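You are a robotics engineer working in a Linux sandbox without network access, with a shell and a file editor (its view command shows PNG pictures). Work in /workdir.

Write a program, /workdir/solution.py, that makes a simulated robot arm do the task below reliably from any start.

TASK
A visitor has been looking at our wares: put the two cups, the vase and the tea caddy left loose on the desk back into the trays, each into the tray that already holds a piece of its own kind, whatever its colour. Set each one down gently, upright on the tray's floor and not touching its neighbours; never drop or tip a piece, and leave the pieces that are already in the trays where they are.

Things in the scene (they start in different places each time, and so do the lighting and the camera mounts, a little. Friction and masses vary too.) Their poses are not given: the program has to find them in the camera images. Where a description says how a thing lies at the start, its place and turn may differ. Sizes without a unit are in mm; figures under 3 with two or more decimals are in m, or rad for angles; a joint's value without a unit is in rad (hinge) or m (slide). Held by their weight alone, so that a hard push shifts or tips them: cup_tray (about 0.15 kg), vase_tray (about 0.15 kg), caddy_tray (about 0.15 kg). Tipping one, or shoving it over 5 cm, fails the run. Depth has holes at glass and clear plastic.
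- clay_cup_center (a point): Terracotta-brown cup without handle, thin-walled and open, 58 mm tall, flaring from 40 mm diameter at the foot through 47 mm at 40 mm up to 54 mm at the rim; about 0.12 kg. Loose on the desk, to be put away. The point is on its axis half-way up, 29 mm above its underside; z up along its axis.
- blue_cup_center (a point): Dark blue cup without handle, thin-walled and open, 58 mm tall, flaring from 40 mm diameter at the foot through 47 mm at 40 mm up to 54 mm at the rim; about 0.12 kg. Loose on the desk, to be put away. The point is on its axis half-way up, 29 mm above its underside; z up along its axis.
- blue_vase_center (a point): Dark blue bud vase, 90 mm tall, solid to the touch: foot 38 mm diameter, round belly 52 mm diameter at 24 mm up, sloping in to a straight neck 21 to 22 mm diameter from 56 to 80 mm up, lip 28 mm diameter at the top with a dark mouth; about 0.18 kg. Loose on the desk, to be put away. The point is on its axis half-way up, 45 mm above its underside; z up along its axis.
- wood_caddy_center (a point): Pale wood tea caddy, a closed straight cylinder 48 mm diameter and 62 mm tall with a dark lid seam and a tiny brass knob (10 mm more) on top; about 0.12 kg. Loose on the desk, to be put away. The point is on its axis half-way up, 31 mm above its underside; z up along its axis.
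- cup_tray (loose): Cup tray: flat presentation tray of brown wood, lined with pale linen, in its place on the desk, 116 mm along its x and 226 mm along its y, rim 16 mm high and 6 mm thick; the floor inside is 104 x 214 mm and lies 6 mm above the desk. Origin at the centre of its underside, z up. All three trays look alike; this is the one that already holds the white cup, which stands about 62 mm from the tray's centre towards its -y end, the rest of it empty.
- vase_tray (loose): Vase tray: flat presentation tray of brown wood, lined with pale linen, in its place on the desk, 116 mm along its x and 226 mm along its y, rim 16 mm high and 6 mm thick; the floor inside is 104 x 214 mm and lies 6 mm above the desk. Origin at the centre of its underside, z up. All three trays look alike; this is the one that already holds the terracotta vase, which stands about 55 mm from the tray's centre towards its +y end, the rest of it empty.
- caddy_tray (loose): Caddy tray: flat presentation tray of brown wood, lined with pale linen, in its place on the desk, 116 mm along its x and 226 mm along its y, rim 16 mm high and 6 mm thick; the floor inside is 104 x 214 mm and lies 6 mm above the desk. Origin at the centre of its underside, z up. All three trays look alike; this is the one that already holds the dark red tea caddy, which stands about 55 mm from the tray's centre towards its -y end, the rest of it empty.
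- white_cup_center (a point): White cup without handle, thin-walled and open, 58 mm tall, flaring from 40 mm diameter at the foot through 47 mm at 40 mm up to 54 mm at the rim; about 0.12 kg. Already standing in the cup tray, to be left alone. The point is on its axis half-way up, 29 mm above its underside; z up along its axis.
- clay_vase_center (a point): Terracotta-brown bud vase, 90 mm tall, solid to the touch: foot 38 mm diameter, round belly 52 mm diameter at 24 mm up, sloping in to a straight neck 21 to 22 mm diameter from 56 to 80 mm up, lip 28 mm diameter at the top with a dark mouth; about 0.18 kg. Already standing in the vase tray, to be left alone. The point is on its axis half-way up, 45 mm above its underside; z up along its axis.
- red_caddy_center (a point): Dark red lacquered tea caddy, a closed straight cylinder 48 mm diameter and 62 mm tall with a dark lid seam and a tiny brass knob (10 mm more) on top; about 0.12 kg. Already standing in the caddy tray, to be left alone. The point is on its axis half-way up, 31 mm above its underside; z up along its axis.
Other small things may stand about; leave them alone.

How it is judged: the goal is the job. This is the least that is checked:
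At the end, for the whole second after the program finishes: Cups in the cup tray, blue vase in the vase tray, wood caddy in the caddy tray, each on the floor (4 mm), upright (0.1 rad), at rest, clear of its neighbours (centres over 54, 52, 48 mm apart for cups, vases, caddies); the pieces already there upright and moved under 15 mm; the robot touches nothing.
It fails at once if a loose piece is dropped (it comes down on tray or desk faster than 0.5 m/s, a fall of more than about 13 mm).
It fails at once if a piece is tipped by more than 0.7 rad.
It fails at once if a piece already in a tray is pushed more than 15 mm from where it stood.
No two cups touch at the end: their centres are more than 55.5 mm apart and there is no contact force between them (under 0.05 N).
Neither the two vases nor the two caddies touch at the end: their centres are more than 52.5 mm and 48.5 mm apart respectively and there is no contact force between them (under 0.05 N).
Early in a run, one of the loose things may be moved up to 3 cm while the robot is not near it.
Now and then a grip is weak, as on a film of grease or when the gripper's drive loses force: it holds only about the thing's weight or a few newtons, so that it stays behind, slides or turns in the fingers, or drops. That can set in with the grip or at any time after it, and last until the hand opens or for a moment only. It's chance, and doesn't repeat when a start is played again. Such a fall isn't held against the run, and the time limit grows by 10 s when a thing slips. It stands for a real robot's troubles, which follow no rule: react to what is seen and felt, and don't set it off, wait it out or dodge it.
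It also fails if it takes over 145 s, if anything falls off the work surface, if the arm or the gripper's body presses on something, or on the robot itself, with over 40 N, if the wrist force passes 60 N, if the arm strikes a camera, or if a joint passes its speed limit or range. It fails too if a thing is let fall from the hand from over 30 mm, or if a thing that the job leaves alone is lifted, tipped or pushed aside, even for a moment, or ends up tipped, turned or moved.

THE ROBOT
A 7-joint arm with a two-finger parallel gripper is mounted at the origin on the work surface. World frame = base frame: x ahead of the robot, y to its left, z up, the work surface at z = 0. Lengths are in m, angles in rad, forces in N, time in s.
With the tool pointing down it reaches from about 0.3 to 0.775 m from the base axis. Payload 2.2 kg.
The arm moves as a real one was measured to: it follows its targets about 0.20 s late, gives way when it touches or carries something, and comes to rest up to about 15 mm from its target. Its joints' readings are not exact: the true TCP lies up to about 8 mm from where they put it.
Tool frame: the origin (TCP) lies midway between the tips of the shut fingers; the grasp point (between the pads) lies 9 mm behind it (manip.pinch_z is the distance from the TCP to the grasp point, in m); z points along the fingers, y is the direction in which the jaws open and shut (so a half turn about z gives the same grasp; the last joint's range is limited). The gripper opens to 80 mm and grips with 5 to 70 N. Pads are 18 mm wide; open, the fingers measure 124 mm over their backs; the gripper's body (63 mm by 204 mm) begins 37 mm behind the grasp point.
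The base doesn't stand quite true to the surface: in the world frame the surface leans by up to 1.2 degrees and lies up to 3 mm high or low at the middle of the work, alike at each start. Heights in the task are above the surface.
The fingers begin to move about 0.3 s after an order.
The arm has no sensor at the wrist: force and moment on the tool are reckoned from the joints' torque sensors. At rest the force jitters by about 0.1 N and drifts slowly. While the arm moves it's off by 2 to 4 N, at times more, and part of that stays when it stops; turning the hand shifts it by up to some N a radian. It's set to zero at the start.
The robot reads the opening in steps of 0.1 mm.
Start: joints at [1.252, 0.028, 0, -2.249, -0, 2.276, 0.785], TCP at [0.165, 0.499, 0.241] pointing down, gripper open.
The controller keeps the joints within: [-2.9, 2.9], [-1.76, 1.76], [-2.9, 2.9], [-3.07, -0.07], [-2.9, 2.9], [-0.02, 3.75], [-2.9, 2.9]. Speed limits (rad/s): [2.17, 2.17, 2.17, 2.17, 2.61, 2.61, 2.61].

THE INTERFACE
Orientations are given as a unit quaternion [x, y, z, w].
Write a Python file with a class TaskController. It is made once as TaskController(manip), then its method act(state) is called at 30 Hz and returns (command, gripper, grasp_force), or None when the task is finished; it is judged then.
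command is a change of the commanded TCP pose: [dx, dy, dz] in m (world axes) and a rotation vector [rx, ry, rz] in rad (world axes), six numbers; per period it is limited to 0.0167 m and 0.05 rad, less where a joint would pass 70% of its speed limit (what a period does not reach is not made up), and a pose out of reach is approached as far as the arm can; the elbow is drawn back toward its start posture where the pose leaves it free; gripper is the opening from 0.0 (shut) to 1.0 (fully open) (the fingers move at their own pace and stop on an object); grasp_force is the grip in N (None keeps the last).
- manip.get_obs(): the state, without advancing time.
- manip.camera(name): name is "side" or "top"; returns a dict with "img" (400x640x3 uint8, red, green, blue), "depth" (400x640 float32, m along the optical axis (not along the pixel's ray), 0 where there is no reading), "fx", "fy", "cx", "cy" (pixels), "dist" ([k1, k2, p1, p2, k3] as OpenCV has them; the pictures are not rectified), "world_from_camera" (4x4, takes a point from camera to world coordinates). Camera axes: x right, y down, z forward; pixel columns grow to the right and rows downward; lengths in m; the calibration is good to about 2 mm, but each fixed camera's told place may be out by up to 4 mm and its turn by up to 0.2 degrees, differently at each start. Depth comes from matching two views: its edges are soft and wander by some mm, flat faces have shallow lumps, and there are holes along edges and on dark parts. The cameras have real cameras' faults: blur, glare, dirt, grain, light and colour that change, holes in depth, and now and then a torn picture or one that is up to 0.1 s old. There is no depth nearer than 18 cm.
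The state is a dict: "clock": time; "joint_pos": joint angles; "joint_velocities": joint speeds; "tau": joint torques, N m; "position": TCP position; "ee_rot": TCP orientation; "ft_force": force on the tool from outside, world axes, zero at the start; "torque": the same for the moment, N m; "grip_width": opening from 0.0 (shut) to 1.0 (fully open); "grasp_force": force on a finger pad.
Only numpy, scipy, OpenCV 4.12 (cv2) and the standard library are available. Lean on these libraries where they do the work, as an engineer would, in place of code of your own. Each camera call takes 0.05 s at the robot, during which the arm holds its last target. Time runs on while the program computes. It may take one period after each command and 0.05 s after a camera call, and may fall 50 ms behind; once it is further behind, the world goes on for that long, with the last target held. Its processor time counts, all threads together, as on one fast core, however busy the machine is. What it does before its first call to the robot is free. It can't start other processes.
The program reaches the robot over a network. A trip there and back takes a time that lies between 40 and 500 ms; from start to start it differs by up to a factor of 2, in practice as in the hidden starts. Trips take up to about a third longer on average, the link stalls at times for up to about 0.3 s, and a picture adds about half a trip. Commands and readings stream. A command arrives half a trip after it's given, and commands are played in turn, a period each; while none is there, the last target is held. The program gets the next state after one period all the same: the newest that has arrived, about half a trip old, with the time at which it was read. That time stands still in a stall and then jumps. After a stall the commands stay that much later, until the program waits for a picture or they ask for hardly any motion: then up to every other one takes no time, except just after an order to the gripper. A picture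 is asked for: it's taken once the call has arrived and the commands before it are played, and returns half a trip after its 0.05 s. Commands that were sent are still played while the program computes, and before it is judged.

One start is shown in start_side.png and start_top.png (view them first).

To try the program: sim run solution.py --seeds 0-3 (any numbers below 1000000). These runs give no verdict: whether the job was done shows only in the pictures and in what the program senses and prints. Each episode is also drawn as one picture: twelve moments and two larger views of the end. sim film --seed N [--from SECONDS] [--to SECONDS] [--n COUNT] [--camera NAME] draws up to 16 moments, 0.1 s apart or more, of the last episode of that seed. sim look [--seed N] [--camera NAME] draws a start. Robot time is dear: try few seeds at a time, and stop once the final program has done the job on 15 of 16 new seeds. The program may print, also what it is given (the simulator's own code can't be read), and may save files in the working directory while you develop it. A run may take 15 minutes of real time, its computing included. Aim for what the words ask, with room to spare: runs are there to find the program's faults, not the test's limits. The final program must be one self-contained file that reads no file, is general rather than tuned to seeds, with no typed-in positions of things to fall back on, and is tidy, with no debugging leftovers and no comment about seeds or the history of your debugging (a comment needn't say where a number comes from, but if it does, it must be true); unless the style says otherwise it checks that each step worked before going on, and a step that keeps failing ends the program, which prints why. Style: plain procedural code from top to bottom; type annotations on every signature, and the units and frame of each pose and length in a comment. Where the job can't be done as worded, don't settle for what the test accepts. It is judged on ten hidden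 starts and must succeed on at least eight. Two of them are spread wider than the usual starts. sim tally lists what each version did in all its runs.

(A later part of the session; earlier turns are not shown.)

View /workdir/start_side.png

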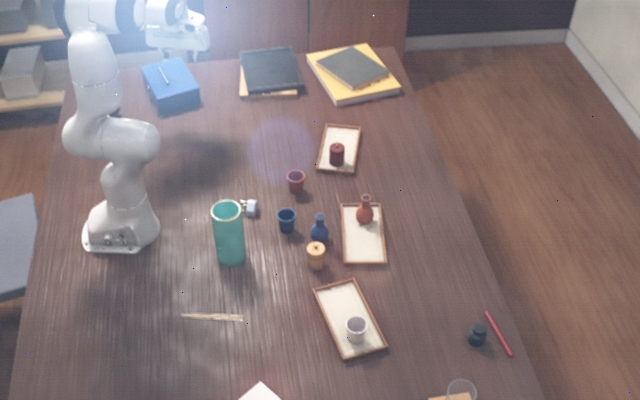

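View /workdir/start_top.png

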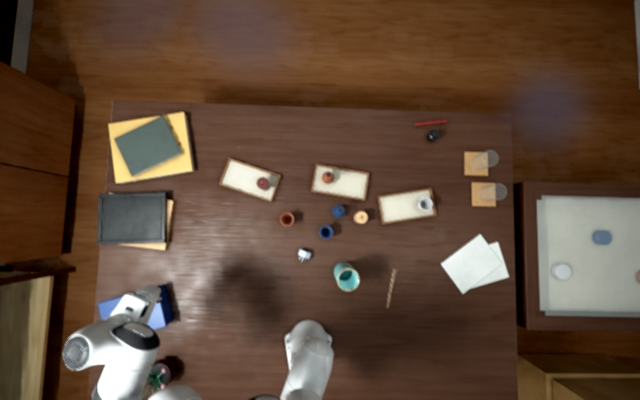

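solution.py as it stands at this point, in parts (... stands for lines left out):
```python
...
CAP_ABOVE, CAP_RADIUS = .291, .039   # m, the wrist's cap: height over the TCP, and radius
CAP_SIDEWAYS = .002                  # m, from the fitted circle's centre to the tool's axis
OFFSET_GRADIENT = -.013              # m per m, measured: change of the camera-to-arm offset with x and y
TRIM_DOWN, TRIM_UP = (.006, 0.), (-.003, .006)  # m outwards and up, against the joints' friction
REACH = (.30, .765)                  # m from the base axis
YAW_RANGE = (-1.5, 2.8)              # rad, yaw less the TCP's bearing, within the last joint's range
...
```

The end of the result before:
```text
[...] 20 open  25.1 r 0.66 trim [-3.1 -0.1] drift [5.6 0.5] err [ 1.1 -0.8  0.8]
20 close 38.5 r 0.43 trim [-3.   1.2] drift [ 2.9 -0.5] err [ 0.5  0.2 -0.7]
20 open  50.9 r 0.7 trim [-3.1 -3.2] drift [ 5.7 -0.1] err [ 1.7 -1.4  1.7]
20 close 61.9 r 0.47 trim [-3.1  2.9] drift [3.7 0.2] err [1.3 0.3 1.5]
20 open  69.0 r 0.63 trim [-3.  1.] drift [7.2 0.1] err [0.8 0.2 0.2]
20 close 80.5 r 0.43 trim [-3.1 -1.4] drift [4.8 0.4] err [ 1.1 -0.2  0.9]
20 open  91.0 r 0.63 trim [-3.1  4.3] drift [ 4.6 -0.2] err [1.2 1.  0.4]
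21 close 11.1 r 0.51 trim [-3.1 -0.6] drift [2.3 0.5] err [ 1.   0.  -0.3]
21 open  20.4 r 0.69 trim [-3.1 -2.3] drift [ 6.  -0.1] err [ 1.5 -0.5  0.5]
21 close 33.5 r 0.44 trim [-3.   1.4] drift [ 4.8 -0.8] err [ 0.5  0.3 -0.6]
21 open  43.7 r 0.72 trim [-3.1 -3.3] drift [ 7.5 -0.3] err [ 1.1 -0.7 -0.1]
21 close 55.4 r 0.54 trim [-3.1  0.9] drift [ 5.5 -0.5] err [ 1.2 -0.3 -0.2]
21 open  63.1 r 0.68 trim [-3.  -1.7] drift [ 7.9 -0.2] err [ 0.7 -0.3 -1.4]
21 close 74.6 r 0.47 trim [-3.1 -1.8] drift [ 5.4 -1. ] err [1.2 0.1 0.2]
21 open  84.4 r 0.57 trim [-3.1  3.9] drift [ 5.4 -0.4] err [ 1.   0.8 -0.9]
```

```bash
cd /workdir; cp solution.py dev_solution.py; python3 - <<'E'
import re
s=open('solution.py').read()
s=s.replace("(-.003, .006)","(-.006, .006)")
s='\n'.join(l for l in s.split('\n') if not re.match(r'\s*print\((piece,|"(scene|offset|grip|touch|   moved))',l))
open('solution.py','w').write(s)
E
cat solution.py | head -c 29000; awk 'length>120{print NR": "length}' solution.py | tr '\n' ' '
```

```bash
cd /workdir; cat solution.py | tail -c +29001
```

```text
"""Put the loose cups, vase and tea caddy into the trays that hold their own kind.

Round after round: look at the desk from above, pick one piece, carry it low, set it down by
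touch, draw back and look again, until a look shows every piece standing in its tray.

Lengths are in m, angles in rad, forces in N and times in s. There are three frames:
  world  the base frame, in which the arm reports its TCP and the cameras their places;
  desk   x and y as the top camera sees them, z the height above the desk's surface;
  tray   origin at a tray's centre, x across it and y along it.
A pose is [x, y, z, yaw] of the TCP in the desk frame with the tool pointing down; at yaw 0 the
jaws move along y. Joint readings and camera disagree by some mm, so the round cap on the wrist
is measured in the top camera's depth to tie the two together.
"""
from collections import deque
from collections.abc import Callable, Generator
from dataclasses import dataclass, field
from typing import Any

import cv2
import numpy as np
from scipy import ndimage, optimize, sparse
from scipy.sparse.csgraph import dijkstra
from scipy.spatial import KDTree
from scipy.spatial.transform import Rotation

Command = tuple[np.ndarray, float, float]
Steps = Generator[Command, None, Any]


@dataclass(frozen=True)
class Shape:
    """A kind of piece. Heights are above its underside, all lengths in m."""
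    heights: tuple[float, ...]       # outline: heights ...
    radii: tuple[float, ...]         # ... and the radius at each
    peak: tuple[float, float]        # range of its highest point in the blurred depth
    foot: float                      # radius up to the height of a tray's rim
    grip_z: float                    # TCP height when gripping it
    grip_width: tuple[float, float]  # range of the jaws' opening in a sound grip
    loose: int                       # how many are to be put away


# In the order of work. The caddy has no lip to catch on the pads, so it travels last, over a clear desk.
SHAPES = {
    "vase": Shape(heights=(0, .010, .024, .038, .050, .056, .080, .086, .090),
                  radii=(.019, .0235, .026, .022, .014, .011, .0105, .014, .014),
                  peak=(.076, .102), foot=.024, grip_z=.062, grip_width=(.018, .030), loose=1),
    "cup": Shape(heights=(0, .040, .058), radii=(.020, .0235, .027),
                 peak=(.030, .056), foot=.021, grip_z=.034, grip_width=(.043, .057), loose=2),
    "caddy": Shape(heights=(0, .062, .0621, .072), radii=(.024, .024, .004, .004),
                   peak=(.056, .076), foot=.024, grip_z=.040, grip_width=(.044, .051), loose=1),
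}
TRAY_OUTER = np.array([.058, .113])  # half sizes, m, tray frame
TRAY_INNER = np.array([.052, .107])
TRAY_FLOOR, TRAY_RIM = .006, .016    # m above the desk

JAW_SPAN = .080                      # m, fully open
FINGER_HALF_WIDTH = .011             # m, along the tool's x
FINGER_THICKNESS = .022              # m, along the tool's y
BODY_HALF = (.032, .102)             # m, the gripper's body along the tool's x and y
BODY_ABOVE = .046                    # m from the TCP up to the body
CAP_ABOVE, CAP_RADIUS = .291, .039   # m, the wrist's cap: height over the TCP, and radius
CAP_SIDEWAYS = .002                  # m, from the fitted circle's centre to the tool's axis
OFFSET_GRADIENT = -.013              # m per m, measured: change of the camera-to-arm offset with x and y
TRIM_DOWN, TRIM_UP = (.006, 0.), (-.006, .006)  # m outwards and up, against the joints' friction
REACH = (.30, .765)                  # m from the base axis
YAW_RANGE = (-1.5, 2.8)              # rad, yaw less the TCP's bearing, within the last joint's range
GRIP_FORCE = 25.0                    # N

PERIOD = 1 / 30                      # s
ALL_AXES, LEVEL_AXES = (0, 1, 2, 3), (0, 1, 3)  # of a pose
TRIM_GAIN = 1.6                      # 1/s
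TRIM_LIMIT = np.array([.02, .02, .02, .3])  # m and rad
TRAVEL_SPEED = .35                   # m/s, with the hand empty
TURN_SPEED = 1.3                     # rad/s, of the hand and of the last joint
HOVER_Z = .125                       # m, TCP height that clears every piece
PARK = (.26, .22, .25)               # m, desk frame (y on either side): out of the camera's way
CARRY_CLEARANCE = .024               # m under a carried piece, enough for one that slides in the grip
SIDE_CLEARANCE = .026                # m beside the hand and a carried piece
LANDING_FORCE = 2.5                  # N, the least rise in force when a piece has been set down
BUMP_FORCE = 7.5                     # N, a rise in force well above the reading's error
NUDGE, EARLY = .03, 15.0             # a loose piece may be moved this far (m) in a round begun by then (s)
MAX_FAILURES = 6                     # failed attempts before giving up

CELL = .002                          # m, cell of the maps of the desk
ORIGIN = np.array([.10, -.70])       # m, desk frame, map cell (0, 0)
GRID = ORIGIN + CELL * np.moveaxis(np.indices((400, 700)), 0, -1)
MIDDLE = np.array([.5, 0.])          # m, world frame, about the middle of the work
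RING = np.array([(np.cos(a), np.sin(a)) for a in np.radians(np.arange(0, 360, 15))])  # the unit circle


class Failure(Exception):
    """The job can't go on; the message says why."""


@dataclass
class Camera:
    """The top camera."""
    eye: np.ndarray     # m, world frame
    rays: np.ndarray    # per pixel, the world-frame step for 1 m of depth as read
    slope: np.ndarray   # the desk's dz/dx and dz/dy in the world frame
    pixels: np.ndarray  # per map cell, the pixel (u, v) that shows that spot of desk


@dataclass
class Piece:
    kind: str
    xy: np.ndarray     # m, desk frame, its axis
    base: float = 0.0  # m, height of its underside above the desk


@dataclass
class Tray:
    xy: np.ndarray     # m, desk frame, its centre
    yaw: float         # rad, from the desk's x to the tray's x
    resident: Piece    # the piece that stood in it at the start


@dataclass
class Scene:
    trays: dict[str, Tray]  # by the kind they hold
    pieces: list[Piece]     # the pieces to put away, wherever they are now
    clutter: np.ndarray     # map of the heights of all else, m above the desk
    photo: dict[str, Any]   # the side camera's picture, taken just before this look
    slots: list[np.ndarray] # m, desk frame, where pieces have been set down


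@dataclass
class Robot:
    manip: Any
    state: dict[str, Any]
    top: Camera
    sent_position: np.ndarray  # m, world frame, the commanded TCP
    sent_rotation: Rotation
    goal: np.ndarray = field(default_factory=lambda: np.zeros(4))    # pose, desk frame
    recent: deque = field(default_factory=lambda: deque(maxlen=18))  # the goals the arm may be following
    trim: np.ndarray = field(default_factory=lambda: np.zeros(4))    # added to the goal against sag and friction
    offset: np.ndarray = field(default_factory=lambda: np.zeros(3))  # m, TCP as seen less TCP as reported
    sighted_at: np.ndarray | None = None                             # m, desk frame, where that was measured
    opening: float = 1.0


# ---------------------------------------------------------------- seeing

def turn(yaw: float) -> np.ndarray:
    """2x2 rotation by yaw (rad); `xy @ turn(yaw)` gives xy in the turned axes."""
    return np.array([[np.cos(yaw), -np.sin(yaw)], [np.sin(yaw), np.cos(yaw)]])


def cell_of(xy: np.ndarray) -> np.ndarray:
    """Map indices of points xy (m, desk frame)."""
    return np.clip(np.round((xy - ORIGIN) / CELL).astype(int), 0, np.array(GRID.shape[:2]) - 1)


def camera_matrix(shot: dict[str, Any]) -> np.ndarray:
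    """The 3x3 intrinsic matrix (pixels) of a camera's picture."""
    return np.array([[shot["fx"], 0, shot["cx"]], [0, shot["fy"], shot["cy"]], [0, 0, 1]])


def project(shot: dict[str, Any], points: np.ndarray) -> np.ndarray:
    """The pixels (u, v) of a camera's picture at which points (m, world frame) appear."""
    pose = np.array(shot["world_from_camera"])
    local = (points.reshape(-1, 3) - pose[:3, 3]) @ pose[:3, :3]
    pixels = cv2.projectPoints(local, np.zeros(3), np.zeros(3), camera_matrix(shot), np.array(shot["dist"], float))[0]
    return pixels.reshape(*points.shape[:-1], 2).astype(np.float32)


def read_depth(manip: Any, count: int) -> np.ndarray:
    """The top camera's median depth (m) over `count` pictures, NaN where none has a reading."""
    stack = np.array([manip.camera("top")["depth"] for _ in range(count)])
    stack = np.sort(np.where(stack > 0, stack, np.nan), axis=0)
    valid = np.isfinite(stack).sum(axis=0, keepdims=True)
    low, high = (np.take_along_axis(stack, k, 0)[0] for k in (np.maximum(valid - 1, 0) // 2, valid // 2))
    return (low + high) / 2


def set_up_camera(manip: Any) -> Camera:
    """Find the desk's plane in the top camera's depth, and which pixel shows each cell of the map."""
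    shot = manip.camera("top")
    pose, depth = np.array(shot["world_from_camera"]), read_depth(manip, 3)
    pixels = np.moveaxis(np.indices(depth.shape, float)[::-1], 0, -1).reshape(-1, 1, 2)
    plain = cv2.undistortPoints(pixels, camera_matrix(shot), np.array(shot["dist"], float)).reshape(*depth.shape, 2)
    eye, rays = pose[:3, 3], np.dstack([plain, np.ones(depth.shape)]) @ pose[:3, :3].T

    points = (eye + rays * depth[..., None]).reshape(-1, 3)
    points = points[(np.abs(points - [*MIDDLE, 0]) < [.33, .55, .04]).all(axis=1)]
    if len(points) < 2000:
        raise Failure("the top camera doesn't see the desk")
    design = np.c_[points[:, :2] - MIDDLE, np.ones(len(points))]
    on_desk = np.ones(len(points), bool)
    for tolerance in (.012, .007, .005, .004):
        plane = np.linalg.lstsq(design[on_desk], points[on_desk, 2], rcond=None)[0]
        on_desk = np.abs(design @ plane - points[:, 2]) < tolerance
    # The desk's height at the middle of the work is known better than the depth's scale.
    scale = eye[2] / (eye[2] - plane[2])
    return Camera(eye, rays * scale, plane[:2], project(shot, np.dstack([GRID, (GRID - MIDDLE) @ plane[:2]])))


def desk_points(camera: Camera, depth: np.ndarray) -> np.ndarray:
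    """Per pixel, the point seen (m, desk frame)."""
    points = camera.eye + camera.rays * depth[..., None]
    points[..., 2] -= (points[..., :2] - MIDDLE) @ camera.slope
    return points


def height_view(camera: Camera, points: np.ndarray) -> np.ndarray:
    """Per map cell, the height (m above the desk) of what the camera sees in front of that cell."""
    heights = points[..., 2].astype(np.float32)
    nearest = ndimage.distance_transform_edt(np.isnan(heights), return_distances=False, return_indices=True)
    return cv2.remap(heights[tuple(nearest)], camera.pixels, None, cv2.INTER_LINEAR)


def behind(camera: Camera, xy: np.ndarray, z: float) -> np.ndarray:
    """The spot of desk that a point (xy, z) hides from the camera (m, desk frame)."""
    return camera.eye[:2] + (xy - camera.eye[:2]) * camera.eye[2] / (camera.eye[2] - z)


def draw_piece(camera: Camera, piece: Piece, corner: np.ndarray, size: int) -> np.ndarray:
    """The height view (m) expected of a piece, in a square of `size` cells from map cell `corner`."""
    shape, fine, bits = SHAPES[piece.kind], CELL / 2, 4
    picture = np.full((2 * size, 2 * size), piece.base, np.float32)
    for height in np.linspace(0, shape.heights[-1], 37):
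        z = piece.base + height
        centre = (behind(camera, piece.xy, z) - ORIGIN - corner * CELL) / fine + .5
        radius = np.interp(height, shape.heights, shape.radii) * camera.eye[2] / (camera.eye[2] - z) / fine
        hollow = piece.kind == "cup" and height > .005
        cv2.circle(picture, np.round(centre[::-1] * 2 ** bits).astype(int).tolist(),
                   int((radius - 2 if hollow else radius + .5) * 2 ** bits), z, 4 if hollow else -1, shift=bits)
    return cv2.GaussianBlur(cv2.resize(picture, (size, size), interpolation=cv2.INTER_AREA), (0, 0), 2.7)


def fit_piece(camera: Camera, view: np.ndarray, guess: Piece, reach: float) -> tuple[Piece, float]:
    """Match a piece to a height view within `reach` (m) of the guess; also gives the rms misfit (m)."""
    size, slack = 72, int(reach / CELL) + 1
    corner = cell_of(behind(camera, guess.xy, .045)) - size // 2
    template = draw_piece(camera, guess, corner, size)
    mask = cv2.dilate((template > guess.base + .008).astype(np.float32), np.ones((5, 5)))
    window = cv2.getRectSubPix(view, (size + 2 * slack,) * 2, (corner[::-1] + (size - 1) / 2).tolist())
    cost = cv2.matchTemplate(window, template, cv2.TM_SQDIFF, mask=mask) / mask.sum()
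    i, j = np.array(np.unravel_index(cost[1:-1, 1:-1].argmin(), (2 * slack - 1,) * 2)) + 1
    within = [np.clip((a - c) / (2 * max(a - 2 * b + c, 1e-12)), -1, 1)
              for a, b, c in (cost[i - 1:i + 2, j], cost[i, j - 1:j + 2])]
    shift = (np.array([i, j]) - slack + within) * CELL * (1 - .045 / camera.eye[2])
    return Piece(guess.kind, guess.xy + shift, guess.base), float(np.sqrt(max(cost[i, j], 0)))


def find_pieces(camera: Camera, view: np.ndarray) -> list[tuple[Piece, float]]:
    """Everything within reach that looks like an upright piece, best first, with its misfit (m)."""
    smooth = cv2.GaussianBlur(view, (0, 0), 1.0)
    disc = cv2.getStructuringElement(cv2.MORPH_ELLIPSE, (31, 31)).astype(np.float32)
    cover = cv2.filter2D(np.clip(view, 0, .04) * (view < .12), -1, disc / disc.sum())
    cores = (cover == cv2.dilate(cover, np.ones((17, 17)))) & (cover > .014)
    found = []
    for i, j in np.argwhere(cores):
        xy = camera.eye[:2] + (GRID[i, j] - camera.eye[:2]) * (1 - .035 / camera.eye[2])
        if not REACH[0] - .02 < np.linalg.norm(xy) < REACH[1] + .08:
            continue
        near = np.s_[max(i - 30, 0):i + 31, max(j - 30, 0):j + 31]
        distance = np.linalg.norm(GRID[near] - GRID[i, j], axis=-1)
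        around = view[near][(distance > .040) & (distance < .050)]
        if np.percentile(around, 70) > .019:
            continue
        base = TRAY_FLOOR if np.median(around) > .004 else 0.0
        peak = smooth[near][distance < .034].max() - base
        for kind, shape in SHAPES.items():
            if shape.peak[0] <= peak < shape.peak[1]:
                found.append(fit_piece(camera, view, Piece(kind, xy, base), .016))
    distinct = []
    for piece, misfit in sorted(found, key=lambda item: item[1]):
        if misfit < .0125 and all(np.linalg.norm(piece.xy - other.xy) > .035 for other, _ in distinct):
            distinct.append((piece, misfit))
    return distinct


def fit_tray(camera: Camera, view: np.ndarray, xy: np.ndarray, yaw: float) -> tuple[np.ndarray, float, float]:
    """Refine a tray's centre (m, desk frame) and yaw (rad); also gives its floor's height as seen (m)."""
    i, j = cell_of(xy)
    near = np.s_[max(i - 80, 0):i + 81:2, max(j - 80, 0):j + 81:2]
    covered = ndimage.binary_dilation(view[near] > .022, iterations=3)
    spots = camera.eye[:2] + (GRID[near] - camera.eye[:2]) * (1 - .010 / camera.eye[2])
    use = ~covered & (np.abs((spots - xy) @ turn(yaw)) < TRAY_OUTER + .026).all(axis=-1)
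    spots, heights = spots[use], view[near][use]
    if len(spots) < 500:
        return xy, yaw, 0.0

    def misfit(p: np.ndarray) -> np.ndarray:
        outside = (np.abs((spots - p[:2]) @ turn(p[2])) - TRAY_OUTER).max(axis=1)
        floor = .5 - .5 * np.tanh(outside / .005)
        rim = np.exp(-.5 * ((outside + .003) / .005) ** 2)
        return p[3] + p[4] * floor + .005 * rim - heights

    p = optimize.least_squares(misfit, [*xy, yaw, 0, TRAY_FLOOR], loss="soft_l1", f_scale=.003,
                               x_scale=[.01, .01, .1, .005, .005], max_nfev=25).x
    return p[:2], float(p[2]), float(p[4])


def find_tray_round(camera: Camera, view: np.ndarray, piece: Piece) -> tuple[Tray, float]:
    """The likeliest tray with this piece towards one end, and its contrast in height (m)."""
    i, j = cell_of(piece.xy)
    near = np.s_[max(i - 108, 0):i + 109:3, max(j - 108, 0):j + 109:3]
    use = ~ndimage.binary_dilation(view[near] > .022, iterations=2)
    spots, heights = GRID[near][use] - piece.xy, np.clip(view[near][use], -.004, .010)
    best = (-np.inf, piece.xy, 0.0)
    for yaw in np.arange(0, 2 * np.pi, np.pi / 24):
        turned = spots @ turn(yaw)
        for across in (-.016, 0, .016):
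            outside = np.maximum(*(np.abs(turned - [across, .058]) - TRAY_OUTER).T)
            inner, outer = heights[outside < 0], heights[(outside > .004) & (outside < .020)]
            if len(inner) > 200 and len(outer) > 50 and inner.mean() - outer.mean() > best[0]:
                best = (inner.mean() - outer.mean(), piece.xy + turn(yaw) @ [across, .058], yaw)
    return Tray(best[1], best[2], piece), best[0]


def in_tray(tray: Tray, xy: np.ndarray) -> np.ndarray:
    """Points xy (m, desk frame) in the tray's frame (m)."""
    return (xy - tray.xy) @ turn(tray.yaw)


def ground_at(trays: dict[str, Tray], xy: np.ndarray) -> float:
    """Height (m above the desk) at which a piece stands at xy (m, desk frame)."""
    return TRAY_FLOOR if any((np.abs(in_tray(t, xy)) < TRAY_OUTER).all() for t in trays.values()) else 0.0


def clutter_map(camera: Camera, points: np.ndarray, pieces: list[Piece]) -> np.ndarray:
    """Map of the heights (m) of what stands on the desk, without the given pieces and the arm."""
    heights = np.nan_to_num(points[..., 2]).astype(np.float32)
    labels, _ = ndimage.label(heights > .20)
    arm = np.isin(labels, labels[heights > .40])
    keep = (cv2.medianBlur(heights, 3) > .014) & (heights > .014) & ~ndimage.binary_dilation(arm, iterations=6)
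    seen = points[keep & ((points[..., :2] > GRID[0, 0]) & (points[..., :2] < GRID[-1, -1])).all(axis=-1)]
    # The depth smears a piece's edges along the lines of sight, so its whole outline is left out.
    for piece in pieces:
        shape = SHAPES[piece.kind]
        for z in piece.base + np.linspace(0, shape.heights[-1], 3):
            sights = camera.eye[:2] + (seen[:, :2] - camera.eye[:2]) * (camera.eye[2] - z) / (camera.eye[2] - seen[:, 2:])
            seen = seen[np.linalg.norm(sights - piece.xy, axis=1) > max(shape.radii) + .016]
    result = np.zeros(GRID.shape[:2], np.float32)
    np.maximum.at(result, tuple(cell_of(seen[:, :2]).T), seen[:, 2] + .006)
    return result


def survey(robot: Robot) -> Scene:
    """First look: the three trays, the piece each holds, the loose pieces and the clutter."""
    for _ in range(3):
        photo = robot.manip.camera("side")
        points = desk_points(robot.top, read_depth(robot.manip, 5))
        view = height_view(robot.top, points)
        found = [piece for piece, _ in find_pieces(robot.top, view)]
        trays, loose = {}, []
        for kind, shape in SHAPES.items():
            same = [piece for piece in found if piece.kind == kind]
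            if len(same) <= shape.loose:
                continue
            tray, contrast = max((find_tray_round(robot.top, view, p) for p in same), key=lambda item: item[1])
            for _ in range(2):
                tray.xy, tray.yaw, floor = fit_tray(robot.top, view, tray.xy, tray.yaw)
            if contrast > .003 and floor > .003:
                trays[kind] = tray
                loose += [piece for piece in same if piece is not tray.resident][:shape.loose]
        if len(trays) == len(SHAPES):
            everything = loose + [tray.resident for tray in trays.values()]
            for piece in everything:
                piece.base = ground_at(trays, piece.xy)
            return Scene(trays, loose, clutter_map(robot.top, points, everything), photo, [])
    raise Failure(f"didn't find tray and pieces for: {', '.join(k for k in SHAPES if k not in trays)}")


def look_again(robot: Robot, first: Scene) -> Scene:
    """The scene as it is now. Pieces that aren't seen upright are missing from it."""
    photo = robot.manip.camera("side")
    points = desk_points(robot.top, read_depth(robot.manip, 4))
    view = height_view(robot.top, points)
    trays = {}
    for kind, tray in first.trays.items():
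        xy, yaw, floor = fit_tray(robot.top, view, tray.xy, tray.yaw)
        moved = floor > .003 and (np.linalg.norm(xy - tray.xy) > .005 or abs(yaw - tray.yaw) > .05)
        trays[kind] = Tray(xy, yaw, tray.resident) if moved else tray
    residents = [tray.resident for tray in trays.values()]
    known = cv2.dilate(first.clutter, np.ones((5, 5)))
    found = [Piece(piece.kind, piece.xy, ground_at(trays, piece.xy)) for piece, _ in find_pieces(robot.top, view)
             if all(np.linalg.norm(piece.xy - other.xy) > .035 for other in residents)
             and known[tuple(cell_of(piece.xy))] < .028]
    pieces = [p for kind, shape in SHAPES.items() for p in [q for q in found if q.kind == kind][:shape.loose]]
    return Scene(trays, pieces, np.maximum(first.clutter, clutter_map(robot.top, points, pieces + residents)), photo, first.slots)


def has_moved(before: dict[str, Any], after: dict[str, Any], piece: Piece) -> bool:
    """Whether a piece plainly stands elsewhere in the second of two side pictures than in the first."""
    shape, slack = SHAPES[piece.kind], 13
    rings = [np.c_[piece.xy + radius * RING, np.full(len(RING), piece.base + z)] for z, radius in zip(shape.heights, shape.radii)]
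    outline = project(before, np.vstack(rings))
    centre = np.round((outline.min(axis=0) + outline.max(axis=0)) / 2)
    half = np.ceil(np.ptp(outline, axis=0) / 2).astype(int) + 3
    mask = np.zeros(2 * half[::-1] + 1, np.float32)
    cv2.fillConvexPoly(mask, cv2.convexHull(np.round(outline - centre + half).astype(np.int32)), 1)
    template, window = (np.sqrt(cv2.getRectSubPix(shot["img"], (2 * size + 1).tolist(), centre.tolist()) + np.float32(8))
                        for shot, size in ((before, half), (after, half + slack)))
    # Brightness counts for less than colour, since the arm's shadow falls on the piece.
    template, window = (picture - .6 * picture.mean(axis=2, keepdims=True) for picture in (template, window))
    match = np.nan_to_num(cv2.matchTemplate(window, template, cv2.TM_CCOEFF_NORMED, mask=cv2.dilate(mask, np.ones((5, 5)))))
    in_place = match[slack - 1:slack + 2, slack - 1:slack + 2].max()
    return bool(match.max() > max(.65, in_place + .04))


def cap_offset(camera: Camera, depth: np.ndarray, state: dict[str, Any]) -> np.ndarray | None:
    """Where the wrist's cap is seen less where the joints put it (m, desk frame); None if unclear."""
    expected = state["position"] - CAP_ABOVE * Rotation.from_quat(state["ee_rot"]).as_matrix()[:, 2]
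    expected[2] -= (expected[:2] - MIDDLE) @ camera.slope
    points = desk_points(camera, depth).reshape(-1, 3) - expected
    points = points[(np.abs(points) < [.065, .065, .05]).all(axis=1)]
    middle = points[np.linalg.norm(points[:, :2], axis=1) < .022]
    if len(middle) < 40:
        return None
    top = np.median(middle[:, 2])
    # The cap's edge is free on the side away from the base; the forearm joins it on the other.
    bearing = np.arctan2(expected[1], expected[0])
    cap = points[points[:, 2] > top - .022, :2] @ turn(bearing)
    angles = np.radians(np.arange(-100, 101, 10))
    normals = np.c_[np.cos(angles), np.sin(angles)]
    cap = cap[cap[:, 0] > -.025]
    extent = np.sort(cap @ normals.T, axis=0)[-3:].mean(axis=0)
    fit = optimize.least_squares(lambda c: normals @ c + CAP_RADIUS - extent, np.zeros(2), loss="soft_l1", f_scale=.002)
    offset = np.append(turn(bearing) @ (fit.x + [0, CAP_SIDEWAYS]), top)
    return offset if np.abs(fit.fun).mean() < .004 and np.abs(offset).max() < .022 else None


# ---------------------------------------------------------------- planning

def others(scene: Scene, piece: Piece | None) -> list[Piece]:
    """All pieces, those that stood in the trays included, except the given one."""
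    return [p for p in scene.pieces + [tray.resident for tray in scene.trays.values()] if p is not piece]


def obstacles(scene: Scene, piece: Piece | None, slack: float = 0.0) -> np.ndarray:
    """Points (m, desk frame) on top of all that stands on the desk, except the given piece.

    Pieces that are still loose are taken to be wider by `slack` (m) all round.
    """
    tops = cv2.dilate(scene.clutter, np.ones((3, 3)))[::3, ::3]
    parts = [np.c_[GRID[::3, ::3][tops > TRAY_RIM + .008], tops[tops > TRAY_RIM + .008]]]
    for other in others(scene, piece):
        shape = SHAPES[other.kind]
        for height, radius in zip(shape.heights[1:], shape.radii[1:]):
            for extra in {0.0, slack if other.base == 0 else 0.0}:
                parts.append(np.c_[other.xy + (radius + extra) * RING, np.full(len(RING), other.base + height)])
    return np.vstack(parts)


def box_distance(xy: np.ndarray, half_x: float, half_y: float) -> np.ndarray:
    """Distance (m) of points xy from a rectangle round their origin; negative inside it."""
    beyond = np.abs(xy) - [half_x, half_y]
    return np.linalg.norm(np.maximum(beyond, 0), axis=-1) + np.minimum(beyond.max(axis=-1), 0)


def hand_clearance(points: np.ndarray, pose: np.ndarray) -> float:
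    """Sideways room (m) between obstacle points and the open hand coming down to a pose."""
    local, above = (points[:, :2] - pose[:2]) @ turn(pose[3]), points[:, 2] - pose[2]
    fingers = box_distance(local[above > -.010], FINGER_HALF_WIDTH, JAW_SPAN / 2 + FINGER_THICKNESS)
    body = box_distance(local[above > BODY_ABOVE - .012], *BODY_HALF)
    wrist = box_distance(local[above > BODY_ABOVE + .040], BODY_HALF[0] + .025, BODY_HALF[1] + .010)
    return min(part.min(initial=1.0) for part in (fingers, body, wrist))


def choose_yaw(points: np.ndarray, position: np.ndarray, wish: float, slack: float) -> tuple[float, float]:
    """A yaw (rad) near `wish` with room for the hand at a TCP position (m, desk frame), and that room (m).

    Room is sought up to SIDE_CLEARANCE plus `slack` (m).
    """
    points = points[np.linalg.norm(points[:, :2] - position[:2], axis=1) < .18]
    yaws = np.arctan2(position[1], position[0]) + np.arange(*YAW_RANGE, .08)
    room = np.array([hand_clearance(points, np.append(position, yaw)) for yaw in yaws])
    best = np.argmax(np.minimum(room, SIDE_CLEARANCE + slack) - .002 * np.abs(yaws - wish))
    return float(yaws[best]), float(room[best])


def room_in_tray(scene: Scene, kind: str, xy: np.ndarray, neighbours: list[Piece]) -> tuple[np.ndarray, np.ndarray]:
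    """For a piece at xy (m, desk frame): the gaps (m) to its tray's rim and to its nearest neighbour."""
    shape = SHAPES[kind]
    wall = (TRAY_INNER - shape.foot - np.abs(in_tray(scene.trays[kind], xy))).min(axis=-1)
    gaps = [np.linalg.norm(xy - p.xy, axis=-1) - max(shape.radii) - max(SHAPES[p.kind].radii) for p in neighbours]
    return wall, np.min(gaps, axis=0)


def is_put_away(scene: Scene, piece: Piece) -> bool:
    """Whether a piece stands where it was set down, within its tray's rim and clear of its neighbours.

    One that has merely fallen into its tray doesn't count, as it might be leaning on the rim.
    """
    wall, gap = room_in_tray(scene, piece.kind, piece.xy, others(scene, piece))
    return bool(wall > .003 and gap > .006 and any(np.linalg.norm(piece.xy - slot) < .015 for slot in scene.slots))


def choose_slot(scene: Scene, piece: Piece) -> np.ndarray:
    """The spot (m, desk frame) in the piece's tray with the most room, leaving as much for the next."""
    tray = scene.trays[piece.kind]
    local = np.mgrid[-.024:.0241:.004, -.08:.0801:.004].reshape(2, -1).T
    spots = tray.xy + local @ turn(tray.yaw).T
    spots = spots[np.linalg.norm(spots, axis=1) < REACH[1]]
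    if not len(spots):
        raise Failure(f"the {piece.kind} tray is out of reach")
    wall, gap = room_in_tray(scene, piece.kind, spots, others(scene, piece))
    room = np.minimum(wall, gap - .002) + .02 * np.minimum(gap, .06) - .005 * np.linalg.norm(spots, axis=1)
    if any(p.kind == piece.kind and p is not piece and not is_put_away(scene, p) for p in scene.pieces):
        between = np.linalg.norm(spots[:, None] - spots, axis=-1) - 2 * max(SHAPES[piece.kind].radii) - .004
        pair = np.unravel_index(np.minimum(np.minimum.outer(room, room), between).argmax(), between.shape)
        best = min(pair, key=lambda k: gap[k])
    else:
        best = room.argmax()
    if min(wall[best], gap[best]) < .005:
        raise Failure(f"no room left in the {piece.kind} tray")
    return spots[best]


def safe_height(points: np.ndarray, pose: np.ndarray, held: Shape | None, margin: float) -> float:
    """Lowest TCP height (m above the desk) at a pose's place that clears all within `margin` (m) sideways."""
    points = points[np.linalg.norm(points[:, :2] - pose[:2], axis=1) < .15]
    local, tops = (points[:, :2] - pose[:2]) @ turn(pose[3]), points[:, 2] + CARRY_CLEARANCE
    half_span = (held.grip_width[1] if held else JAW_SPAN) / 2 + FINGER_THICKNESS
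    height = max(tops[box_distance(local, FINGER_HALF_WIDTH, half_span) < margin].max(initial=0),
                 tops[box_distance(local, *BODY_HALF) < margin + .010].max(334: 122 383: 130 389: 130 395: 121 399: 124 565: 136 567: 124 578: 126 670: 128 766: 126
```

```text
initial=0) - BODY_ABOVE)
    if held is None:
        return max(height, HOVER_Z)
    under = np.linalg.norm(local, axis=1) < max(held.radii) + margin
    return max(height, held.grip_z + tops[under].max(initial=TRAY_RIM + CARRY_CLEARANCE))


def lift_clear(points: np.ndarray, path: np.ndarray, held: Shape | None, margins: np.ndarray) -> np.ndarray:
    """A path of poses (desk frame) raised, along ramps, over all obstacle points within `margins` (m) of it."""
    floor = np.array([safe_height(points, pose, held, margin) for pose, margin in zip(path, margins)])
    distance = np.linalg.norm(path[:, None, :2] - path[:, :2], axis=-1)
    raised = path.copy()
    raised[:, 2] = np.maximum(path[:, 2], (floor - np.maximum(distance - .025, 0)).max(axis=1))
    return raised


def plan_travel(points: np.ndarray, start: np.ndarray, end: np.ndarray) -> np.ndarray:
    """A path of poses (desk frame) for the empty hand, over all obstacle points and clear of the base."""
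    path = np.linspace(start, end, 12 + int(np.linalg.norm(end[:2] - start[:2]) / .02))
    path[1:-1, :2] *= np.maximum(1, (REACH[0] + .03) / np.linalg.norm(path[1:-1, :2], axis=1, keepdims=True))
    return np.vstack([start, lift_clear(points, path, None, np.full(len(path), SIDE_CLEARANCE + .005))])


def room_beside(points: np.ndarray, xy: np.ndarray, held: Shape) -> np.ndarray:
    """Sideways room (m) for a piece carried low, and the hand over it, at places xy (m, desk frame)."""
    room = KDTree(points[:, :2]).query(xy)[0] - max(held.radii)
    tall = points[points[:, 2] > TRAY_RIM + held.grip_z + BODY_ABOVE + .010, :2]
    return np.minimum(room, KDTree(tall).query(xy)[0] - BODY_HALF[1]) if len(tall) else room


def plan_carry(scene: Scene, points: np.ndarray, start: np.ndarray, end: np.ndarray,
               held: Shape) -> tuple[np.ndarray, np.ndarray]:
    """A path of poses (desk frame) for a held piece, and the speed (m/s) for each leg.

    It goes round things rather than over them, so that a piece that slips has only a short way
    to fall, onto bare desk.
    """
    stride = 5
    nodes = GRID[::stride, ::stride]
    index = np.arange(nodes.shape[0] * nodes.shape[1]).reshape(nodes.shape[:2])
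    nodes = nodes.reshape(-1, 2)
    radius = np.linalg.norm(nodes, axis=1)
    cost = 1 + 20 * np.clip(1 - room_beside(points, nodes, held) / (2 * SIDE_CLEARANCE), 0, 1) ** 2
    cost += 100 * ((radius < REACH[0] + .02) | (radius > REACH[1])) + 3 * (radius > REACH[1] - .04)
    for tray in scene.trays.values():
        cost += 2 * (box_distance(in_tray(tray, nodes), *TRAY_OUTER) < held.foot)
    pairs = ((index[1:], index[:-1]), (index[:, 1:], index[:, :-1]), (index[1:, 1:], index[:-1, :-1]), (index[1:, :-1], index[:-1, 1:]))
    a, b = np.hstack([np.reshape(pair, (2, -1)) for pair in pairs])
    graph = sparse.csr_array(((cost[a] + cost[b]) * np.linalg.norm(nodes[a] - nodes[b], axis=1), (a, b)), (len(nodes),) * 2)
    node, last = (np.linalg.norm(nodes - pose[:2], axis=1).argmin() for pose in (start, end))
    onward = dijkstra(graph, directed=False, indices=last, return_predecessors=True)[1]
    route = [start[:2]]
    while node != last:
        node = onward[node]
        route.append(nodes[node])
    route = np.array([start[:2], *route[1:-1], end[:2]])

    # Mirroring the route about its ends keeps them in place while its corners are rounded.
    pad = 8
    route = ndimage.gaussian_filter1d(np.pad(route, ((pad, pad), (0, 0)), "reflect", reflect_type="odd"), 2, axis=0)[pad:-pad]
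    path = np.c_[route, np.zeros(len(route)), np.linspace(start[3], end[3], len(route))]
    # Near its ends, where it is slow, the path may come as close to neighbours as the ends themselves.
    from_end = np.minimum(np.linalg.norm(route - start[:2], axis=1), np.linalg.norm(route - end[:2], axis=1))
    path = lift_clear(points, path, held, np.minimum(.011 + .25 * from_end, SIDE_CLEARANCE))
    room = ndimage.minimum_filter1d(room_beside(points, route, held), 3)
    return path, np.clip(3 * room[1:], .06, .18)


# ---------------------------------------------------------------- moving

def offset_at(robot: Robot, xy: np.ndarray) -> np.ndarray:
    """The TCP as seen less the TCP as reported (m), with the TCP at xy (m, desk frame)."""
    if robot.sighted_at is None:
        return robot.offset
    return robot.offset + np.append(OFFSET_GRADIENT * (xy - robot.sighted_at), 0)


def tcp_pose(robot: Robot) -> np.ndarray:
    """The pose (desk frame) that the arm last reported."""
    position = robot.state["position"] + offset_at(robot, robot.state["position"][:2] + robot.offset[:2])
    position[2] -= (robot.state["position"][:2] - MIDDLE) @ robot.top.slope
    x_axis = Rotation.from_quat(robot.state["ee_rot"]).as_matrix()[:, 0]
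    middle = np.arctan2(position[1], position[0]) + np.mean(YAW_RANGE)
    return np.append(position, middle + (np.arctan2(x_axis[1], x_axis[0]) - middle + np.pi) % (2 * np.pi) - np.pi)


def jaw_width(robot: Robot) -> float:
    """The jaws' opening (m)."""
    return robot.state["grip_width"] * JAW_SPAN


def step(robot: Robot, goal: np.ndarray, trimmed: tuple[int, ...] = ALL_AXES) -> Command:
    """The command for one period towards a pose (desk frame), trimming the error along the axes given.

    The arm lags, so its error is taken from the nearest of the recent goals.
    """
    robot.goal = goal.copy()
    robot.recent.append(robot.goal)
    errors = np.array(robot.recent) - tcp_pose(robot)
    error = errors[np.linalg.norm(errors[:, :3], axis=1).argmin()]
    error[3] = np.clip(0, errors[:, 3].min(), errors[:, 3].max())
    robot.trim = np.clip(robot.trim + TRIM_GAIN * PERIOD * error * np.isin(ALL_AXES, trimmed), -TRIM_LIMIT, TRIM_LIMIT)
    target = goal + robot.trim
    position = target[:3] - offset_at(robot, goal[:2])
    position[2] += (position[:2] - MIDDLE) @ robot.top.slope
    normal = Rotation.from_rotvec([robot.top.slope[1], -robot.top.slope[0], 0])
    rotation = normal * Rotation.from_euler("xz", [np.pi, target[3]])
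    shift, twist = position - robot.sent_position, (rotation * robot.sent_rotation.inv()).as_rotvec()
    shift *= .016 / max(np.linalg.norm(shift), .016)
    twist *= .048 / max(np.linalg.norm(twist), .048)
    robot.sent_position = robot.sent_position + shift
    robot.sent_rotation = Rotation.from_rotvec(twist) * robot.sent_rotation
    return np.concatenate([shift, twist]), robot.opening, GRIP_FORCE


def follow(robot: Robot, path: np.ndarray, speed: float | np.ndarray, stop: Callable[[], bool] | None = None) -> Steps:
    """Ease along a path of poses (desk frame) at up to `speed` (m/s); False if `stop` cut it short."""
    moves = np.diff(path, axis=0)
    swings = np.diff(np.arctan2(path[:, 1], path[:, 0]))
    turns = np.maximum(np.abs(moves[:, 3]), np.abs(moves[:, 3] - swings))
    times = np.cumsum(np.maximum(np.linalg.norm(moves[:, :3], axis=1) / speed, turns / TURN_SPEED) + 1e-9)
    ramp = 9  # periods spent speeding up, and again slowing down
    count = int(np.ceil(times[-1] / PERIOD))
    progress = np.cumsum(np.convolve(np.full(count, times[-1] / count), np.full(ramp, 1 / ramp)))
    for moment in progress:
        if stop and stop():
            return False
        yield step(robot, np.array([np.interp(moment, np.append(0, times), axis) for axis in path.T]))
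    return True


def move_z(robot: Robot, z: float, speed: float, stop: Callable[[], bool] | None = None) -> Steps:
    """Move straight up or down to height z (m above the desk); False if `stop` cut it short."""
    goal = robot.goal
    return (yield from follow(robot, np.array([goal, [goal[0], goal[1], z, goal[3]]]), speed, stop))


def pause(robot: Robot, seconds: float) -> Steps:
    """Hold the target as it is."""
    for _ in range(round(seconds / PERIOD)):
        yield step(robot, robot.goal, trimmed=())


def settle(robot: Robot, tolerance: float, stop: Callable[[], bool] | None = None) -> Steps:
    """Wait for the arm to rest within `tolerance` (m) of its goal; False if it doesn't or `stop` says so."""
    seen = deque(maxlen=5)
    for _ in range(round(2.5 / PERIOD)):
        if stop and stop():
            return False
        seen.append(tcp_pose(robot))
        error = np.abs(seen[-1] - robot.goal)
        if len(seen) == 5 and np.ptp(seen, axis=0)[:3].max() < tolerance / 2 and error[:3].max() < tolerance and error[3] < .05:
            return True
        yield step(robot, robot.goal)
    return bool(error[:3].max() < tolerance + .003)


def preset_trim(robot: Robot, outwards: float, up: float) -> None:
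    """Set the trim (m) for a vertical move, in which friction holds the hand back and swings it aside."""
    direction = robot.goal[:2] / np.linalg.norm(robot.goal[:2])
    robot.trim[:2] += (outwards - robot.trim[:2] @ direction) * direction
    robot.trim[2] = up


def rise(robot: Robot, z: float, speed: float, stop: Callable[[], bool] | None = None) -> Steps:
    """Go straight up to height z (m above the desk), unless `stop` cuts it short."""
    preset_trim(robot, *TRIM_UP)
    yield from move_z(robot, z, speed, stop)


def sight_wrist(robot: Robot) -> Steps:
    """Measure the offset between joint readings and top camera where the arm rests now."""
    yield from pause(robot, .2)
    for _ in range(3):
        offset = cap_offset(robot.top, read_depth(robot.manip, 2), robot.manip.get_obs())
        if offset is not None:
            robot.offset, robot.sighted_at = offset, robot.goal[:2].copy()
            break
    if robot.sighted_at is None:
        raise Failure("the top camera can't make out the wrist")
    yield from pause(robot, PERIOD)


def force_gauge(robot: Robot) -> Callable[[], float]:
    """A function giving how much the upward force on the tool (N) has risen from what it is now."""
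    before = robot.state["ft_force"][2]
    return lambda: robot.state["ft_force"][2] - before


def open_jaws(robot: Robot) -> Steps:
    """Open the jaws fully."""
    robot.opening = 1.0
    for _ in range(round(3 / PERIOD)):
        if jaw_width(robot) > JAW_SPAN - .004:
            return
        yield step(robot, robot.goal, trimmed=())
    raise Failure("the jaws don't open")


def close_jaws(robot: Robot) -> Steps:
    """Close the jaws until they have stopped."""
    robot.opening = 0.0
    widths = {}
    for _ in range(round(3 / PERIOD)):
        yield step(robot, robot.goal, trimmed=())
        widths[robot.state["clock"]] = jaw_width(robot)
        last = list(widths.values())[-6:]
        if len(last) == 6 and last[-1] < JAW_SPAN - .004 and np.ptp(last) < .0004:
            return


# ---------------------------------------------------------------- the job

def park(robot: Robot, scene: Scene, side: float) -> Steps:
    """Lift the hand, open it and draw it back out of the top camera's way, to the side (sign of y) given."""
    if robot.goal[2] < HOVER_Z:
        yield from rise(robot, HOVER_Z, .10)
    robot.opening = 1.0
    end = np.array([PARK[0], np.copysign(PARK[1], side), PARK[2], 0.0])
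    yield from follow(robot, plan_travel(obstacles(scene, None), robot.goal, end), TRAVEL_SPEED)
    yield from pause(robot, .2)


def pick(robot: Robot, scene: Scene, piece: Piece, yaw: float) -> Steps:
    """Grip a piece with the hand at `yaw` (rad). Gives None, or what went wrong."""
    shape = SHAPES[piece.kind]
    hover = np.array([*piece.xy, HOVER_Z + .03, yaw])
    yield from follow(robot, plan_travel(obstacles(scene, piece), robot.goal, hover), TRAVEL_SPEED)
    yield from settle(robot, .006)
    yield from sight_wrist(robot)
    suspects = [p for p in scene.pieces if np.linalg.norm(p.xy - piece.xy) < .13]
    for _ in range(2):
        photo = robot.manip.camera("side")
        suspects = [p for p in suspects if has_moved(scene.photo, photo, p)]
        if not suspects:
            break
    else:
        return f"a {suspects[0].kind} has moved since the last look"

    yield from move_z(robot, piece.base + shape.heights[-1] + .016, .12)
    if not (yield from settle(robot, .002)):
        return "the arm didn't come to rest above it"
    force = force_gauge(robot)

    def bumped() -> bool:
        return force() > BUMP_FORCE

    if not ((yield from move_z(robot, piece.base + shape.grip_z, .035, bumped)) and (yield from settle(robot, .002, bumped))):
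        return "the fingers met something on the way down"
    yield from close_jaws(robot)
    if robot.state["grasp_force"] < GRIP_FORCE / 2:
        print(f"The grip on the {piece.kind} is weak: gripping again.")
        yield from open_jaws(robot)
        yield from close_jaws(robot)
    width, grip = jaw_width(robot), robot.state["grasp_force"]
    if not (shape.grip_width[0] < width < shape.grip_width[1] and grip >= GRIP_FORCE / 2):
        yield from open_jaws(robot)
        return f"the jaws closed to {width * 1000:.0f} mm with {grip:.0f} N"
    return None


def set_down(robot: Robot, z: float, lost: Callable[[], bool]) -> Steps:
    """Lower the held piece until it stands, with the TCP expected at height z (m above the desk).

    A piece may have slid up or down in the fingers, so the descent is slow well before z and may
    go past it. It has landed when the arm is held up and the force has risen: a stalled link or
    a wrong reading gives only one of the two. Gives False if it was `lost` or never felt to land.
    """
    yield from move_z(robot, min(robot.goal[2], z + .034), .10, lost)
    yield from settle(robot, .003, lost)
    preset_trim(robot, *TRIM_DOWN)
    force = force_gauge(robot)
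    goal, heights, forces = robot.goal.copy(), {}, deque(maxlen=4)
    landed = False
    while not landed and not lost() and goal[2] > z - .032:
        height = heights[robot.state["clock"]] = tcp_pose(robot)[2]
        if height < z - .017:
            break
        forces.append(force())
        last = list(heights.values())[-6:]
        held_up = len(last) == 6 and last[0] - last[-1] < .0008 and height - goal[2] > .006
        landed = min(forces) > (LANDING_FORCE if held_up else 2 * BUMP_FORCE)
        goal[2] -= PERIOD * (.025 if goal[2] > z else .015)
        yield step(robot, goal, trimmed=() if held_up else LEVEL_AXES)
    goal[2] = tcp_pose(robot)[2] - .002
    yield step(robot, goal, trimmed=())
    return landed


def put_away(robot: Robot, scene: Scene, piece: Piece, slack: float) -> Steps:
    """Move a piece into its tray and let go, keeping `slack` (m) more from loose pieces where it can.

    Gives None, or what went wrong.
    """
    shape = SHAPES[piece.kind]
    points, wary = obstacles(scene, piece), obstacles(scene, piece, slack)
    grip = np.append(piece.xy, piece.base + shape.grip_z)
    slot = np.append(choose_slot(scene, piece), TRAY_FLOOR + shape.grip_z)
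    pick_yaw, pick_room = choose_yaw(points, grip, robot.goal[3], slack)
    slot_yaw, slot_room = choose_yaw(points, slot, pick_yaw, slack)
    if min(pick_room, slot_room) < .003:
        return "there is no room for the fingers"
    path, speeds = plan_carry(scene, wary, np.append(grip, pick_yaw), np.append(slot, slot_yaw), shape)

    trouble = yield from pick(robot, scene, piece, pick_yaw)
    if trouble:
        return trouble

    def lost() -> bool:
        return jaw_width(robot) < shape.grip_width[0] - .004

    yield from rise(robot, path[0, 2], .08, lost)
    yield from settle(robot, .008, lost)
    yield from follow(robot, path, speeds, lost)
    yield from settle(robot, .006, lost)
    if lost():
        return "it slipped out of the fingers"
    yield from sight_wrist(robot)
    landed = yield from set_down(robot, slot[2], lost)
    if lost():
        return "it slipped out of the fingers"
    yield from open_jaws(robot)
    scene.slots.append(slot[:2])
    return None if landed else "it wasn't felt to land"


def next_piece(scene: Scene, waiting: list[Piece], slack: float) -> Piece:
    """The piece to move next.

    First one with room round it (and `slack`, m, more), then one that has fallen into a tray,
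    then in the order of SHAPES.
    """
    def rank(piece: Piece) -> tuple[float, float, int]:
        grip = np.append(piece.xy, piece.base + SHAPES[piece.kind].grip_z)
        room = choose_yaw(obstacles(scene, piece), grip, 0.0, slack)[1]
        return -min(room, .018 + slack), -piece.base, list(SHAPES).index(piece.kind)
    return min(waiting, key=rank)


def run(robot: Robot) -> Steps:
    """The whole job."""
    robot.goal = tcp_pose(robot)
    first = scene = survey(robot)
    total = len(first.pieces)
    failures = 0
    while waiting := [piece for piece in scene.pieces if not is_put_away(scene, piece)]:
        slack = NUDGE if robot.state["clock"] < EARLY else 0.0
        piece = next_piece(scene, waiting, slack)
        trouble = yield from put_away(robot, scene, piece, slack)
        yield from park(robot, scene, robot.goal[1])
        if trouble:
            print(f"With the {piece.kind}: {trouble}.")
            failures += 1
            if failures == MAX_FAILURES:
                raise Failure(f"{failures} attempts have failed")
        scene = look_again(robot, first)
        if len(scene.pieces) < total:
            yield from park(robot, scene, -robot.goal[1])
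            scene = max(look_again(robot, first), scene, key=lambda look: len(look.pieces))
    if len(scene.pieces) < total:
        raise Failure(f"only {len(scene.pieces)} of the {total} pieces are seen upright; the rest may have fallen over")
    print("Done: every piece is seen standing in its tray.")


class TaskController:
    def __init__(self, manip: Any) -> None:
        self.manip = manip
        self.robot: Robot | None = None
        self.steps: Steps | None = None

    def act(self, state: dict[str, Any]) -> Command | None:
        try:
            if self.robot is None:
                self.robot = Robot(self.manip, state, set_up_camera(self.manip),
                                   np.array(state["position"]), Rotation.from_quat(state["ee_rot"]))
                self.steps = run(self.robot)
            self.robot.state = state
            return next(self.steps, None)
        except Failure as reason:
            print(f"Stopped: {reason}.")
            return None
```

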